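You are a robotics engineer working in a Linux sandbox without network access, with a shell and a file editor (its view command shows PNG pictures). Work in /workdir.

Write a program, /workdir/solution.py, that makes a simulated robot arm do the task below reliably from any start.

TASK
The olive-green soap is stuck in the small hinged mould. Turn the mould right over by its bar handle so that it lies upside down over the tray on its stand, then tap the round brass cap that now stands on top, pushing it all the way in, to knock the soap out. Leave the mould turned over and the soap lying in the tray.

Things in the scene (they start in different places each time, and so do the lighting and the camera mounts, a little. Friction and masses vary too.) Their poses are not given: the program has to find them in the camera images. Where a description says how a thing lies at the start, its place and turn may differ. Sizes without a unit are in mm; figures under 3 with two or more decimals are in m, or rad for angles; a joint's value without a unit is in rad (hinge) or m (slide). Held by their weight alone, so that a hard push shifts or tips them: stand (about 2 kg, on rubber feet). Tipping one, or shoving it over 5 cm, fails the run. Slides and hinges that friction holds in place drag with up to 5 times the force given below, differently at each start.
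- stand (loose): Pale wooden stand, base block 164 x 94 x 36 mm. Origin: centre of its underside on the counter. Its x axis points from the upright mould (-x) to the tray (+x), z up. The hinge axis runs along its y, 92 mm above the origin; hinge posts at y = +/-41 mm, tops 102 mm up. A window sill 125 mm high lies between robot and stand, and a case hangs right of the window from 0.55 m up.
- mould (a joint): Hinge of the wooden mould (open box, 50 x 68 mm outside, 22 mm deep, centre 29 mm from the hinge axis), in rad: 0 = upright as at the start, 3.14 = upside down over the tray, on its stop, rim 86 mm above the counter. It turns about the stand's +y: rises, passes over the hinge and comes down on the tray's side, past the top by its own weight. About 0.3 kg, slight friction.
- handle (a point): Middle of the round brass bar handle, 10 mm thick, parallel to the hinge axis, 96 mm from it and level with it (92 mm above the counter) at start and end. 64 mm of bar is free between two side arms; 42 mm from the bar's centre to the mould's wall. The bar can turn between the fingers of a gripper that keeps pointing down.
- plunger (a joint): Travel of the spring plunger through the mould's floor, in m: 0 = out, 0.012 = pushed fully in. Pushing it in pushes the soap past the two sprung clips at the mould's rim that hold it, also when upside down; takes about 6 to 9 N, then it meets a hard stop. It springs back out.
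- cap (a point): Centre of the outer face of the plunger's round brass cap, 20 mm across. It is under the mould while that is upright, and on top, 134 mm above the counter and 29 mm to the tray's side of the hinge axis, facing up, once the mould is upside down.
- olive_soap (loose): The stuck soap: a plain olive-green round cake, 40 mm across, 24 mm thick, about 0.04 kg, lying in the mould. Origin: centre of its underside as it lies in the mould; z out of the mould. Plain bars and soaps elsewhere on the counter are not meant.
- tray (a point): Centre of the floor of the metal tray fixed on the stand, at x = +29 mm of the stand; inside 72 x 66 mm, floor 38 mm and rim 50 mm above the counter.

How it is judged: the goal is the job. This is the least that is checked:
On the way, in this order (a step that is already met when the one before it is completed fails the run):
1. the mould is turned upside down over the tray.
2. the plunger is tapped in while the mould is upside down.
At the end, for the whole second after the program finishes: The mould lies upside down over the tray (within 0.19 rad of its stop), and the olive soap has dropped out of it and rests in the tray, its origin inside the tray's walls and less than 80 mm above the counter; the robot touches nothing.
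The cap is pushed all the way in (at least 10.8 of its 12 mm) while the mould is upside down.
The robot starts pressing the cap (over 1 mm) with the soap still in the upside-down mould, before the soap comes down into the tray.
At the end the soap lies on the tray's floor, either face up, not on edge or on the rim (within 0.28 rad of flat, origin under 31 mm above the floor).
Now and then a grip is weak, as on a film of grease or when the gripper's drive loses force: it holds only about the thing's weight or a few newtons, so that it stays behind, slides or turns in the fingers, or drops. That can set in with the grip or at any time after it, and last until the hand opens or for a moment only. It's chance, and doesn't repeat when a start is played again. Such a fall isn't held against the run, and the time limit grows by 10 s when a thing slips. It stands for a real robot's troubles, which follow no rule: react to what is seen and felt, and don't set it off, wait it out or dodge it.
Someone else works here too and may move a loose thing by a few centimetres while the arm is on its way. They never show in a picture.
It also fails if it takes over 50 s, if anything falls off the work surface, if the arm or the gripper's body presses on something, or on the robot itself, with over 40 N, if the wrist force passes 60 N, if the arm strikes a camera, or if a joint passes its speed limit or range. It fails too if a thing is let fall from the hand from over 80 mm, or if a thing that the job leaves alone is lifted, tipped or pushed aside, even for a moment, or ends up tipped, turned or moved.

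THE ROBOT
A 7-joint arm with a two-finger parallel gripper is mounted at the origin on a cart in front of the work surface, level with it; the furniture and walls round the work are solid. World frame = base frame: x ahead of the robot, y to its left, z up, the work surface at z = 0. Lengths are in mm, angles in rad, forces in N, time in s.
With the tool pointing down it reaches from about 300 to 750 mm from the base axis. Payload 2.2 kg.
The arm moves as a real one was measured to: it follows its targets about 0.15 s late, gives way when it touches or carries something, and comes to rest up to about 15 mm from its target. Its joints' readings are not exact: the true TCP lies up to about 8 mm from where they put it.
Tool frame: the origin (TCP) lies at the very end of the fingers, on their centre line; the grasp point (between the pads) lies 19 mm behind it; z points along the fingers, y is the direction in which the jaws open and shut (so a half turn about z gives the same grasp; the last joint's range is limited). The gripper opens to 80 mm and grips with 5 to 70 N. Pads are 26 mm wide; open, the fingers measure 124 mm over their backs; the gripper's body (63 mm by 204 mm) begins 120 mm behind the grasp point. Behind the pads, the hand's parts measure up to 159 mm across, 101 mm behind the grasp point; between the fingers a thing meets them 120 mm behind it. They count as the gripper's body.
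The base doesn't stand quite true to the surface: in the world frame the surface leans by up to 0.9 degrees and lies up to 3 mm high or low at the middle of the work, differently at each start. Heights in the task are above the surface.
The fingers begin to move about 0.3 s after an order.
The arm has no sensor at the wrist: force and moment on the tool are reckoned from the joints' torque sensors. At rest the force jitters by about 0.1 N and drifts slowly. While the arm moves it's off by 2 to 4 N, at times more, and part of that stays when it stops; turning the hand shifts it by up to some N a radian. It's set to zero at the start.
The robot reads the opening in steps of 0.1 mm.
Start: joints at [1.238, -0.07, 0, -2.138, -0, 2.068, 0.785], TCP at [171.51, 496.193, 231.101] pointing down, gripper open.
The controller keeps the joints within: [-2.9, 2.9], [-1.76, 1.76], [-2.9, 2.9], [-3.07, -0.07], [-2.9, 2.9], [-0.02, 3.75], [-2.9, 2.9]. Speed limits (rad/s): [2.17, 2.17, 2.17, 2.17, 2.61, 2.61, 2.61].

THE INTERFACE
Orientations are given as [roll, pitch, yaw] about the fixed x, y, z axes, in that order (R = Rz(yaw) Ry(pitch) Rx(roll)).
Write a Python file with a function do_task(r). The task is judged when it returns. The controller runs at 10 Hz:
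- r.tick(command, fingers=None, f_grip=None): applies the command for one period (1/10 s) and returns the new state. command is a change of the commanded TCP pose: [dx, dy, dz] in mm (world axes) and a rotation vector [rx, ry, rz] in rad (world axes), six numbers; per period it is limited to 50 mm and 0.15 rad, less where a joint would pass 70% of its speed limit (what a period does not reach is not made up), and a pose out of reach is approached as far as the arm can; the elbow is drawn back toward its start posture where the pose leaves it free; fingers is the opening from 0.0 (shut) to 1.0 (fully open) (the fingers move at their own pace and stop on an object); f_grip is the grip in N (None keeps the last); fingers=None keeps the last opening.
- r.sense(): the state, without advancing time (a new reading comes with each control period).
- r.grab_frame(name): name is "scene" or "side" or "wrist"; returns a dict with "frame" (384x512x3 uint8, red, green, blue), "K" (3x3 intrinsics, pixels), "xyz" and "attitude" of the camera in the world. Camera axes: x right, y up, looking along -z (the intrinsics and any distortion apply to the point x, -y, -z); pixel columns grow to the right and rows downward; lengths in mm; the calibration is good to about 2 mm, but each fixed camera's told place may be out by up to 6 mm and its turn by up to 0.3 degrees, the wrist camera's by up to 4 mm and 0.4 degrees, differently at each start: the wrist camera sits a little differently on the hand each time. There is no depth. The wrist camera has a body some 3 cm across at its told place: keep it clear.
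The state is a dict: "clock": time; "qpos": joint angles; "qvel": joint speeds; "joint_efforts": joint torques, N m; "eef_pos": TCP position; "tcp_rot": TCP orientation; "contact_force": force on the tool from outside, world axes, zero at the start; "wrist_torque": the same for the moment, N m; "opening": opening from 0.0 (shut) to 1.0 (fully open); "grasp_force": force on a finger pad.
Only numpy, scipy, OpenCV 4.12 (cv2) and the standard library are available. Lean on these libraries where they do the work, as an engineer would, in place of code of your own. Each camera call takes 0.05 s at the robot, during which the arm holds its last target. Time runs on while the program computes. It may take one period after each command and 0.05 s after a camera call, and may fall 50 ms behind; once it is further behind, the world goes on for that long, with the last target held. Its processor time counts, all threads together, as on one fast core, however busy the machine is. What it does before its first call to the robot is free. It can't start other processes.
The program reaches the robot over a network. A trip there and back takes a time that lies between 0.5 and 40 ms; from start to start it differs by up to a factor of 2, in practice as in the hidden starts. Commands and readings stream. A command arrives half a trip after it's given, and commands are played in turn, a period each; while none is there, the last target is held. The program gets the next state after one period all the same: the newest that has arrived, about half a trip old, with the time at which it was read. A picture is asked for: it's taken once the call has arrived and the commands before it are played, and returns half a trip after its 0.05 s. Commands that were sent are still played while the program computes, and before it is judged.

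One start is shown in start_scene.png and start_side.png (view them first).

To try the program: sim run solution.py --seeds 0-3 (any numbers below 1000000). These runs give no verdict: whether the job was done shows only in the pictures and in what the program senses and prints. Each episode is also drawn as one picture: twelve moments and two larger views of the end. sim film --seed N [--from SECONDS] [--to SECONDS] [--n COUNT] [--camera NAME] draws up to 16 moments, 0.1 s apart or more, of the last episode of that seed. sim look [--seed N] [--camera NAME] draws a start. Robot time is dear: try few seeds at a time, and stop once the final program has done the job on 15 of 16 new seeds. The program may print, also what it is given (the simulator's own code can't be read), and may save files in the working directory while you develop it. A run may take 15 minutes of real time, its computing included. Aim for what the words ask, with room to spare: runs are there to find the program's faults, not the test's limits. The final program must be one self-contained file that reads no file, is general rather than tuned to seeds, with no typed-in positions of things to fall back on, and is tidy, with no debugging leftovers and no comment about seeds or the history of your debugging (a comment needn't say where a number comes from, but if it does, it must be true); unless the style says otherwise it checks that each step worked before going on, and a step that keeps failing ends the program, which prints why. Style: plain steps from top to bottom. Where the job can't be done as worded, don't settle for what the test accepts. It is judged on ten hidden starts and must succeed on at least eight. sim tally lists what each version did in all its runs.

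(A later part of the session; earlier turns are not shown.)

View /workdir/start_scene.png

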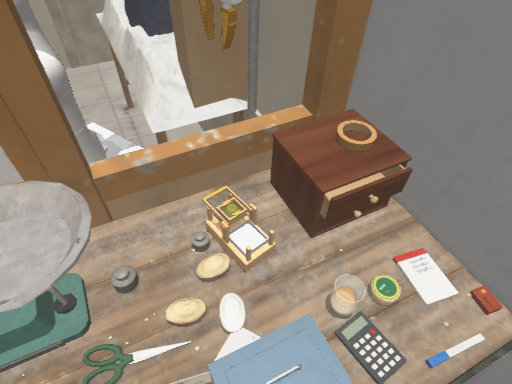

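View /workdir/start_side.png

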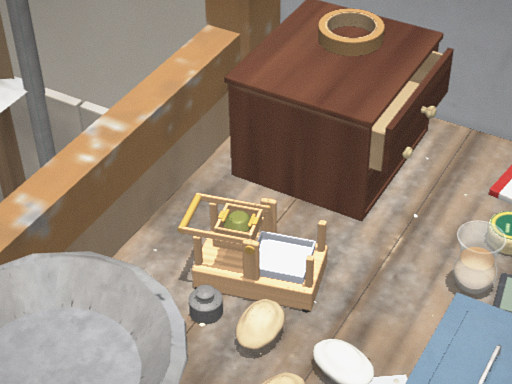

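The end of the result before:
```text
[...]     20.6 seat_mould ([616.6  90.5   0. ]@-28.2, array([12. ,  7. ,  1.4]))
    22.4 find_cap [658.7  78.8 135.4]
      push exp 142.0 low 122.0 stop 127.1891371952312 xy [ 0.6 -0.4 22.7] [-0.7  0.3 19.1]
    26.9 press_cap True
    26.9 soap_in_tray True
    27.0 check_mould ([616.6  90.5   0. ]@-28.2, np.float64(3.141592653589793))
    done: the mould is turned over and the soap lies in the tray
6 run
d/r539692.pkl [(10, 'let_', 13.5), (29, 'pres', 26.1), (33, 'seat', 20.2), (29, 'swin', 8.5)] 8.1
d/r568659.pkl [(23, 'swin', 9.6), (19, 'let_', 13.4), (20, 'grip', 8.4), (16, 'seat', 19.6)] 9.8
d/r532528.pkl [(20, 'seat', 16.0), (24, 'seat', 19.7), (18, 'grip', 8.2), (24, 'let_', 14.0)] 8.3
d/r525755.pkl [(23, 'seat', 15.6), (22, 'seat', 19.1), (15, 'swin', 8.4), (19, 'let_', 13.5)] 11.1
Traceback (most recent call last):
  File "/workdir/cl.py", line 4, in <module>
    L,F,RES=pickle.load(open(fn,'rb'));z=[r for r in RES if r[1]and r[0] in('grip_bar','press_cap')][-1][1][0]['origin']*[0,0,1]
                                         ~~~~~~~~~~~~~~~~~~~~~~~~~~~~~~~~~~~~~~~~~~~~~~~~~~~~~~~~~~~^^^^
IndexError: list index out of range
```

```bash
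cd /workdir; python3 - <<'E'
from u import *
import clr,t2,solution as S
L,F,RES=pickle.load(open('d/r542473.pkl','rb'));st=S.Stand(np.array([510.4,49.5,0]),np.radians(-21.7))
for ph,p,tr,q,s in L[10:]:
    R=Ro.from_quat(q);x,y,z=(st.turn.inv()*R).apply(-S.UP);E=S.elbow_frames(p[None],R.as_matrix()[None,:,2])
    print(round(s['clock'],1),p,np.degrees([np.arcsin(y),np.arctan2(-x,z)]),E[0][0],S.clearance(*E[:2],S.ELBOW_BALLS),'|',fk(s['qpos'])[3][:3,3],s['qpos'][:3],clr.clear(s['qpos']))
print(np.degrees(S.plan_leans(st,[S.OVERHEAD])))
for b in range(0,30,7): print(b,S.crowding(st,np.tile(S.OVERHEAD,(10,1)),np.radians([[l,b] for l in range(0,50,5)])))
f=pickle.load(open('d/r532528.pkl','rb'))[1][0][2]
cv2.imwrite('m.png',np.hstack([f['frame'][...,::-1],cv2.applyColorMap(np.uint8(np.clip(cv2.GaussianBlur(S.View(f).yellow,(0,0),1),0,1)*255),cv2.COLORMAP_JET)]))
E
```

View /workdir/m.png

```text
1.2 [298.49 331.58 222.21] [6.41 4.8 ] [  5.98   7.69 659.45] [55.07] | [ 15.67   9.5  659.08] [ 1.1  -0.21 -0.12] [ 44.64 103.99]
1.4 [313.48 312.22 221.29] [7.37 5.26] [  5.61   6.61 659.48] [54.49] | [ 14.51   3.93 659.25] [ 1.08 -0.22 -0.13] [ 41.85 101.25]
1.4 [328.38 292.91 220.38] [8.49 5.76] [  6.28   6.8  659.47] [53.8] | [ 13.9   -0.16 659.3 ] [ 1.05 -0.23 -0.15] [39.82 99.  ]
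1.6 [343.23 273.64 219.49] [9.7  6.33] [  7.77   7.76 659.42] [52.91] | [ 13.93  -2.84 659.28] [ 1.02 -0.24 -0.16] [38.13 97.19]
1.6 [357.98 254.47 218.63] [11.06  7.03] [ 10.24   9.48 659.3 ] [51.68] | [ 14.56  -4.26 659.24] [ 1.   -0.24 -0.18] [36.65 95.46]
1.8 [372.6  235.44 217.81] [12.6   7.88] [ 13.86  11.94 659.09] [49.93] | [ 15.18  -5.41 659.19] [ 0.97 -0.24 -0.19] [35.49 94.31]
1.9 [387.15 216.46 217.01] [14.22  8.78] [ 18.33  14.73 658.75] [47.7] | [ 15.62  -6.46 659.15] [ 0.94 -0.24 -0.2 ] [34.71 93.36]
1.9 [401.4  197.81 216.3 ] [16.15  9.97] [ 24.01  18.2  658.21] [44.8] | [ 16.24  -6.96 659.11] [ 0.91 -0.24 -0.21] [34.23 92.78]
2.0 [415.49 179.26 215.63] [18.27 11.12] [ 31.06  22.25 657.36] [41.07] | [ 17.9   -5.93 659.05] [ 0.88 -0.23 -0.22] [33.7  92.26]
2.1 [429.41 160.86 215.02] [20.59 12.26] [ 39.44  26.77 656.1 ] [36.45] | [ 21.38  -2.67 658.88] [ 0.86 -0.21 -0.22] [32.75 91.3 ]
2.2 [443.09 142.69 214.47] [23.13 13.48] [ 49.01  31.68 654.35] [31.33] | [ 26.91   2.61 658.47] [ 0.83 -0.19 -0.22] [30.15 89.32]
2.4 [456.27 124.99 214.05] [26.11 14.73] [ 60.51  37.56 651.74] [26.48] | [ 34.28   9.3  657.65] [ 0.8  -0.16 -0.22] [27.05 84.84]
2.5 [469.42 107.32 213.68] [29.11 15.99] [ 72.63  43.27 648.47] [23.04] | [ 43.2   16.91 656.28] [ 0.78 -0.12 -0.22] [23.63 80.09]
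2.5 [482.59  89.68 213.35] [32.05 17.39] [ 84.79  48.47 644.66] [21.49] | [ 53.48  25.23 654.19] [ 0.76 -0.08 -0.22] [19.98 75.24]
2.6 [495.83  72.09 213.04] [34.8  19.14] [ 96.25  52.79 640.6 ] [21.67] | [ 64.76  33.72 651.33] [ 0.74 -0.03 -0.23] [16.16 70.24]
2.8 [505.17  59.43 212.96] [37.38 20.3 ] [107.11  57.3  636.17] [18.54] | [ 76.45  41.73 647.76] [ 0.72  0.01 -0.23] [15.79 65.13]
[[40.   21.42]]
0 [0.66 0.94 0.85 1.57 2.58 1.42 1.16 0.66 0.29 0.22]
7 [0.19 0.19 0.31 0.34 0.77 1.17 0.66 0.64 0.38 0.25]
14 [0.09 0.1  0.12 0.19 0.25 0.56 0.64 0.46 0.42 0.3 ]
21 [0.11 0.11 0.12 0.15 0.19 0.32 0.49 0.4  0.42 0.35]
28 [0.17 0.16 0.17 0.18 0.22 0.28 0.42 0.43 0.43 0.4 ]
```

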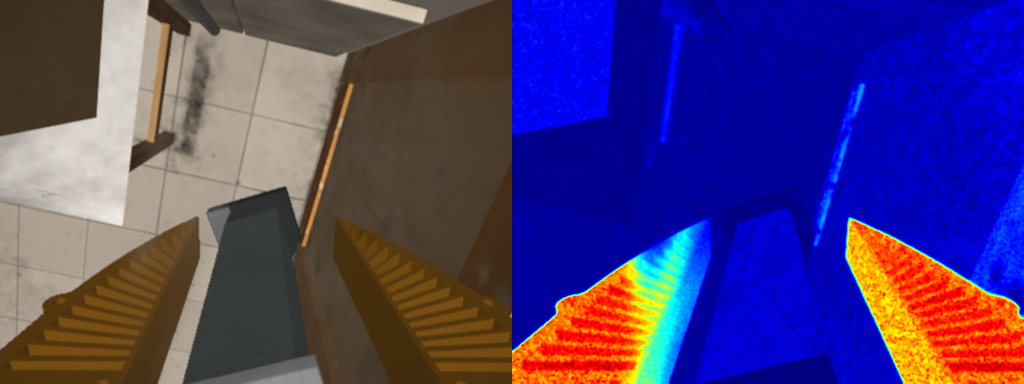

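```bash
cd /workdir; cat > t8.py <<'E'
from u import *
import clr,t2,solution as S,os
W=S.WINDOW.inv()
for fn in sorted(glob.glob('d/r*.pkl'),key=os.path.getmtime):
    L,F,RES=pickle.load(open(fn,'rb'))
    best=[]
    for ph,p,tr,q,s in L:
        T=fk(s['qpos'])[3];c=W.apply(T[:3,3]+60*T[:3,2])
        d=lambda n0,n1,a:np.hypot(max(n0-c[0],c[0]-n1,0),max(c[1]-a,0))-60
        best.append([d(164,253,30),d(224,350,78),c[0],c[1],clr.clear(s['qpos'])[0]])
    best=np.array(best);i=best[:,0].argmin()
    # vertical edges of the drawer box in the side view, and of the post in the scene view
    o=''
    for n,ph,f,s in F:
        if n=='scene':
            a,z=np.meshgrid(np.arange(0,80,.5),np.arange(160,430.,3));P=S.WINDOW.apply(np.c_[a.ravel()*0+164,a.ravel(),z.ravel()])
            uv=proj(f,P).reshape(*a.shape,2).astype('f');im=np.log(f['frame'].astype('f')+4);g=cv2.remap(im[...,0]-im[...,2],uv,None,cv2.INTER_LINEAR)
            e=np.argmin(np.diff(cv2.GaussianBlur(g,(0,0),2),axis=1),1)*.5;ok=(uv[:,:,1].min(1)>3)&(uv[:,:,0].min(1)>3)
            k=np.polyfit(z[ok,0],e[ok],1);o='post a0 %.0f lean %.2f a650 %.0f'%(k[1],np.degrees(k[0]),np.polyval(k,650))
    print(fn,'sphere post %.0f at n,a=%.0f,%.0f  case %.0f hull %.0f'%(best[i,0],best[i,2],best[i,3],best[:,1].min(),best[:,4].min()),o)
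E
python3 t8.py; sim run p0.py --seeds 20 | tail -1; python3 - <<'E'
from u import *
import solution as S,os
f=pickle.load(open(max(glob.glob('d/p0*'),key=os.path.getmtime),'rb'))['scene']
src=open('t8.py').read();import textwrap
exec(textwrap.dedent(src[src.index('            a,z='):src.index('    print(fn')]));print(o)
E
```

```text
d/r518313.pkl sphere post 17 at n,a=92,59  case 22 hull 23 post a0 33 lean -0.30 a650 30
d/r562293.pkl sphere post 16 at n,a=97,67  case 16 hull 22 post a0 35 lean 0.11 a650 37
d/r561592.pkl sphere post 20 at n,a=90,61  case 14 hull 22 post a0 32 lean -0.44 a650 27
d/r545909.pkl sphere post 22 at n,a=90,65  case 9 hull 29 post a0 34 lean 0.18 a650 36
d/r528095.pkl sphere post 7 at n,a=105,61  case 10 hull 10 post a0 36 lean -0.76 a650 28
d/r547881.pkl sphere post 11 at n,a=162,101  case 0 hull 11 post a0 30 lean 0.49 a650 36
d/r561093.pkl sphere post 15 at n,a=171,105  case -2 hull 14 post a0 36 lean 0.35 a650 40
d/r533036.pkl sphere post 18 at n,a=93,62  case 24 hull 26 post a0 36 lean -0.52 a650 30
d/r566270.pkl sphere post 4 at n,a=111,66  case 19 hull -0 post a0 35 lean 0.48 a650 41
d/r552953.pkl sphere post 14 at n,a=117,87  case 15 hull 20 post a0 37 lean -0.72 a650 29
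d/r546242.pkl sphere post 19 at n,a=89,55  case 10 hull 21 post a0 34 lean 0.37 a650 39
d/r556916.pkl sphere post 19 at n,a=158,109  case 10 hull 20 post a0 41 lean -0.20 a650 38
d/r568057.pkl sphere post 18 at n,a=161,108  case 7 hull 18 post a0 36 lean 0.15 a650 37
d/r532570.pkl sphere post 22 at n,a=87,58  case 17 hull 30 post a0 29 lean 0.51 a650 35
d/r559113.pkl sphere post 21 at n,a=139,107  case 18 hull 23 post a0 36 lean 0.04 a650 36
d/r562789.pkl sphere post 23 at n,a=86,60  case 23 hull 28 post a0 35 lean -0.79 a650 26
d/r539692.pkl sphere post 4 at n,a=114,70  case 3 hull 14 post a0 34 lean -0.52 a650 29
d/r568659.pkl sphere post 19 at n,a=118,95  case 25 hull 23 post a0 40 lean 0.29 a650 43
d/r532528.pkl sphere post 25 at n,a=86,63  case 19 hull 33 post a0 31 lean -0.32 a650 27
d/r525755.pkl sphere post 23 at n,a=88,63  case 21 hull 33 post a0 37 lean -0.46 a650 32
d/r542473.pkl sphere post 10 at n,a=96,44  case 68 hull 16 
d/r563601.pkl sphere post 25 at n,a=85,59  case 17 hull 35 post a0 33 lean 0.48 a650 39
1 run
post a0 33 lean 0.29 a650 37
```

```bash
cd /workdir; python3 - <<'E'
from u import *
import solution as S
for i in (539692,568659,563601):
    L,F,RES=pickle.load(open(f'd/r{i}.pkl','rb'))
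    E=np.array([np.degrees((Ro.from_quat(L[k-2][3]).inv()*Ro.from_euler('xyz',L[k][4]['tcp_rot'])).as_rotvec()) for k in range(2,len(L))]);print(E.mean(0),E.std(0),E[10::10,1].round(1))
from ed import *
e=Ed()
e.span('ELBOW_BALLS =','MOST_LEAN','''ELBOW_BALLS = np.array([[0, 60, 0, 60], [60, 20, 30, 56], [120, 0, 30, 56], [175, 0, 30, 56]])
''')
e.r('[[163, -200, 0], [253, 32, 1500]]','[[160, -200, 0], [253, 37, 1500]]')
e.r('[[222, -200, 550], [360, 80, 1500]]','[[224, -200, 550], [360, 76, 1500]]')
e.r('radians([40, 28])','radians([47, 28])')
e.r('[0.3, 0.6]','[0.1, 0.4]')
e.r('[[80, -8, -185, 24]]','[[80, -8, -185, 22]]')
e.r('[0.0, 10.0, 225.0]','[-40.0, 25.0, 225.0]')
e.save()
s=open('t2.py').read()
s=s.replace('def job(a):','''def elb(q):
    T=fk(q)[3];c=S.WINDOW.inv().apply(T[:3,3]+60*T[:3,2])
    d=lambda n0,n1,a,z:np.linalg.norm([max(n0-c[0],c[0]-n1,0),max(c[1]-a,0),max(z-c[2],0)])-60
    return d(164,253,35,0),d(224,350,76,550)
def job(a):''').replace('clr.clear(q).min(),','*elb(q),').replace("'%3.0f %3.0f %3.0f %3.0f'","'%3.0f %3.0f,%3.0f %3.0f %3.0f'").replace('((550,25,-35),','((510,50,-22),(500,35,-30),(550,25,-35),')
open('t2.py','w').write(s)
s=open('cl.py').read().replace("clr.clear(s['qpos']).min()","*t2.elb(s['qpos'])").replace("z=[r for r in RES if r[1]and r[0] in('grip_bar','press_cap')][-1][1][0]['origin']*[0,0,1]","z=0");open('cl.py','w').write(s)
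E
OMP_NUM_THREADS=1 python3 t2.py
```

```text
[0.61 0.05 0.07] [0.74 1.22 0.68] [ 0.5  2.6  2.  -1.6 -0.4 -0.6 -0.4  0.1  1.4  0.8 -0.3 -1.5  0.1  1.8 -1.9 -1.3 -1.1 -1.1 -0.9  1.6  1.4  0.5  0.4  0.  -0.3]
[ 0.27 -0.09  0.02] [0.94 1.16 0.72] [ 0.8  2.9  2.  -2.  -0.8 -0.7 -0.7 -0.7  1.7  1.1  0.7 -1.3 -0.1  0.8 -1.6 -1.3 -1.3 -1.3  0.9 -0.8  0.1  0.2 -0.1 -0.3 -1.5]
[ 0.32  0.11 -0.04] [0.67 1.24 0.71] [ 0.9  2.6  2.  -2.5 -1.3 -0.5 -0.3 -0.4  1.1  1.9  0.3 -0.6 -0.8  1.2 -0.6 -0.8 -1.4 -1.5 -0.6  1.7  0.9  0.3 -0.1 -0.4 -0.4]
multiprocessing.pool.RemoteTraceback: 
"""
Traceback (most recent call last):
  File "/workdir/t2.py", line 26, in job
    x=S.turn_mould(arm,st);x=S.seat_mould(arm,*x);S.knock_out_soap(arm,*x);m()
  File "/workdir/solution.py", line 551, in turn_mould
    seen, shift = locate_bar(arm, seen)
                  ~~~~~~~~~~^^^^^^^^^^^
  File "/workdir/solution.py", line 494, in locate_bar
    shift = sight_bar(arm, seen, np.zeros(3), slack=35)
TypeError: job.<locals>.<lambda>() got an unexpected keyword argument 'slack'
"""

The above exception was the direct cause of the following exception:

Traceback (most recent call last):
  File "/workdir/t2.py", line 30, in <module>
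    for s in Pool(4).map(job,((510,50,-22),(500,35,-30),(550,25,-35),(525,55,-33),(495,65,-28),(525,55,-15),(595,55,-35),(595,55,-15),(625,55,-25),(538,92,-26),(500,115,-18),(480,100,-25),(520,135,-25),(540,135,-35),(568,108,-18),(600,110,-20),(600,110,-35),(560,155,-25))):print(s)
             ~~~~~~~~~~~^^^^^^^^^^^^^^^^^^^^^^^^^^^^^^^^^^^^^^^^^^^^^^^^^^^^^^^^^^^^^^^^^^^^^^^^^^^^^^^^^^^^^^^^^^^^^^^^^^^^^^^^^^^^^^^^^^^^^^^^^^^^^^^^^^^^^^^^^^^^^^^^^^^^^^^^^^^^^^^^^^^^^^^^^^^^^^^^^^^^^^^^^^^^^^^^^^^^^^^^^^^^^^^^^^^^^^^^^^^^^^^^^^^^^^^^^^^^^^^^^^^^^^^^^
TypeError: job.<locals>.<lambda>() got an unexpected keyword argument 'slack'
```

```bash
cd /workdir; python3 - <<'E'
from ed import *
e=Ed()
e.span('        self.wanted = self.sent =','        self.in_contact = False','''        self.wanted = np.array(self.state["eef_pos"])
        self.turn = Rotation.from_euler("xyz", self.state["tcp_rot"])
        self.sent = self.due = self.wanted, self.turn
        self.trim = np.zeros(3)
        self.lean_trim = 0.0
''')
e.span('        target = place + self.trim','    def hold','''        target = place + self.trim, turn * Rotation.from_euler("y", self.lean_trim)
        command = np.append(target[0] - self.sent[0], (target[1] * self.sent[1].inv()).as_rotvec())
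        self.state = self.robot.tick(command, **fingers)
        # The readings trail the commands: what is due now was wanted two periods ago.
        twist = Rotation.from_euler("xyz", self.state["tcp_rot"]).inv() * self.due[1]
        self.lean_trim = np.clip(self.lean_trim + 0.15 * twist.as_rotvec()[1], -0.06, 0.06)
        if not self.in_contact:
            self.trim = np.clip(self.trim + 0.18 * (self.due[0] - self.state["eef_pos"]), -18, 18)
        self.sent, self.due = target, (self.wanted, self.turn)
        self.wanted, self.turn = place, turn

''')
e.r('and a trim on the command that makes up','and trims on the command that make up')
e.r('200 * (turns','300 * (turns')
e.save()
s=open('t2.py').read().replace("lambda *a:(m(),(np.zeros(3),np.array([len(marks),0,1.])))[1]","lambda *a,**k:(m(),np.zeros(3))[1]")
s=s.replace("for i,j in zip(marks,marks[1:]))","for i,j in zip(marks,marks[1:]))+' '+' '.join('%d/%d'%tuple(np.degrees(l)) for l in [S.plan_leans(st,[S.OVERHEAD])[0],*S.plan_swing(st,0)[1][::5]])")
open('t2.py','w').write(s)
E
OMP_NUM_THREADS=1 python3 t2.py
```

```text
(510, 50, -22)  41  53, 92 115  85| 46  54, 41  41  42| 33  23,  4  21  22| 55  23, 16  21  44| 22  37, 18  66  56 47/0 44/5 46/4 47/1 37/0
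(500, 35, -30)  39  50, 90 118  84| 43  50, 35  54  35| 27  21,  5   7  20| 47  23,  8  59  95| 22  33, 19  61  96 47/6 42/15 46/11 47/7 41/0
(550, 25, -35)  42  48, 91 102  86| 28  30, 59  71  83| 14  18, 10  67  86| 55  20, 20  45  68| 56  18, 15  62  77 47/6 29/0 43/8 47/0 36/0
(525, 55, -33)  42  55, 92 107  85| 42  56, 55  56  37| 25  22,  6   5  21| 60  21, 18  32  53| 55  24, 16  55  64 47/4 30/24 42/12 47/2 36/0
(495, 65, -28)  41  57, 92 114  84| 51  58, 40  40  39| 35  21,  4  37  14| 54  22, 16  30  50| 24  37, 20  56  61 46/5 41/0 44/5 47/2 37/0
(525, 55, -15)  41  55, 92 110  86| 45  56, 48  31  45| 35  28,  8  23  30| 56  27, 20  20  26| 19  33, 26  64  41 47/0 45/3 46/0 47/0 35/0
(595, 55, -35)  43  55,108 108  69| 32  39, 74  62  49| 24  26, 17  33  51| 55  29, 44  35  43| 61  23, 38  49  52 41/6 23/8 40/6 39/5 29/2
(595, 55, -15)  43  59, 93 110  74| 25  39, 62  63  65| 15  25, 10  25  48| 64  26, 40  32  16| 64  31, 26  38  26 47/0 28/0 42/0 43/0 30/0
(625, 55, -25)  44  57,108 111  58| 28  38, 74  63  59| 21  24, 17  30  48|  1 -13, 56  40  34|  3   2, 43  49  35 41/4 23/8 40/4 38/6 27/6
(538, 92, -26)  43  62,103 116  78| 58  63, 62  56  44| 39  34, 17  25  22| 69  33, 26  18  19| 61  34, 28  39  31 43/0 34/12 39/7 42/2 32/0
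(500, 115, -18)  43  66,109 116  83| 54  67, 92  49  23| 41  36, 18  18  -3| 32  30, 37  20  17| 23  38, 40  51  33 43/0 35/0 42/0 41/0 32/0
(480, 100, -25)  42  63,101 114  83| 31  60, 87  61  17| 20  26, 12  45  -4| 31  28, 27  25  43| -1  38, 97  83  53 45/0 30/0 43/1 43/5 33/7
(520, 135, -25)  43  60,127 130  67| 54  61, 78  56  23| 51  40, 22   1   5| 49  22, 18  23  36| 64  43, 37  44  34 35/2 33/0 36/0 38/0 31/0
(540, 135, -35)  44  61,126 128  53| 49  55, 81  74  25| 42  40, 25  12  24| 53  17, 17  26  43| 78  43, 36  44  30 35/2 23/2 33/2 37/0 30/0
(568, 108, -18)  44  63,113 122  59| 49  64, 73  61  39| 39  46, 21  16  13| 60  24, 20  20  26| 68  45, 33  36  28 40/0 31/12 37/6 39/4 31/5
(600, 110, -20)  45  63,121 125  45| 36  44, 81  74  31| 30  32, 21  15  19| 59  20, 29  26  26| 72  41, 39  30  21 37/0 22/1 34/3 33/0 23/0
(600, 110, -35)  45  58,131 122  41| 47  42, 87  76  15| 40  32, 26  13  16| 55  19, 29  30  39| 71  36, 54  54  33 32/6 20/3 32/2 32/4 25/4
(560, 155, -25)  45  64,136 135  36| 43  62,100  81  16| 38  33, 41  17   8| 63  28, 25  22  19| 51  40, 59  41  21 31/1 21/7 29/8 30/9 22/10
```

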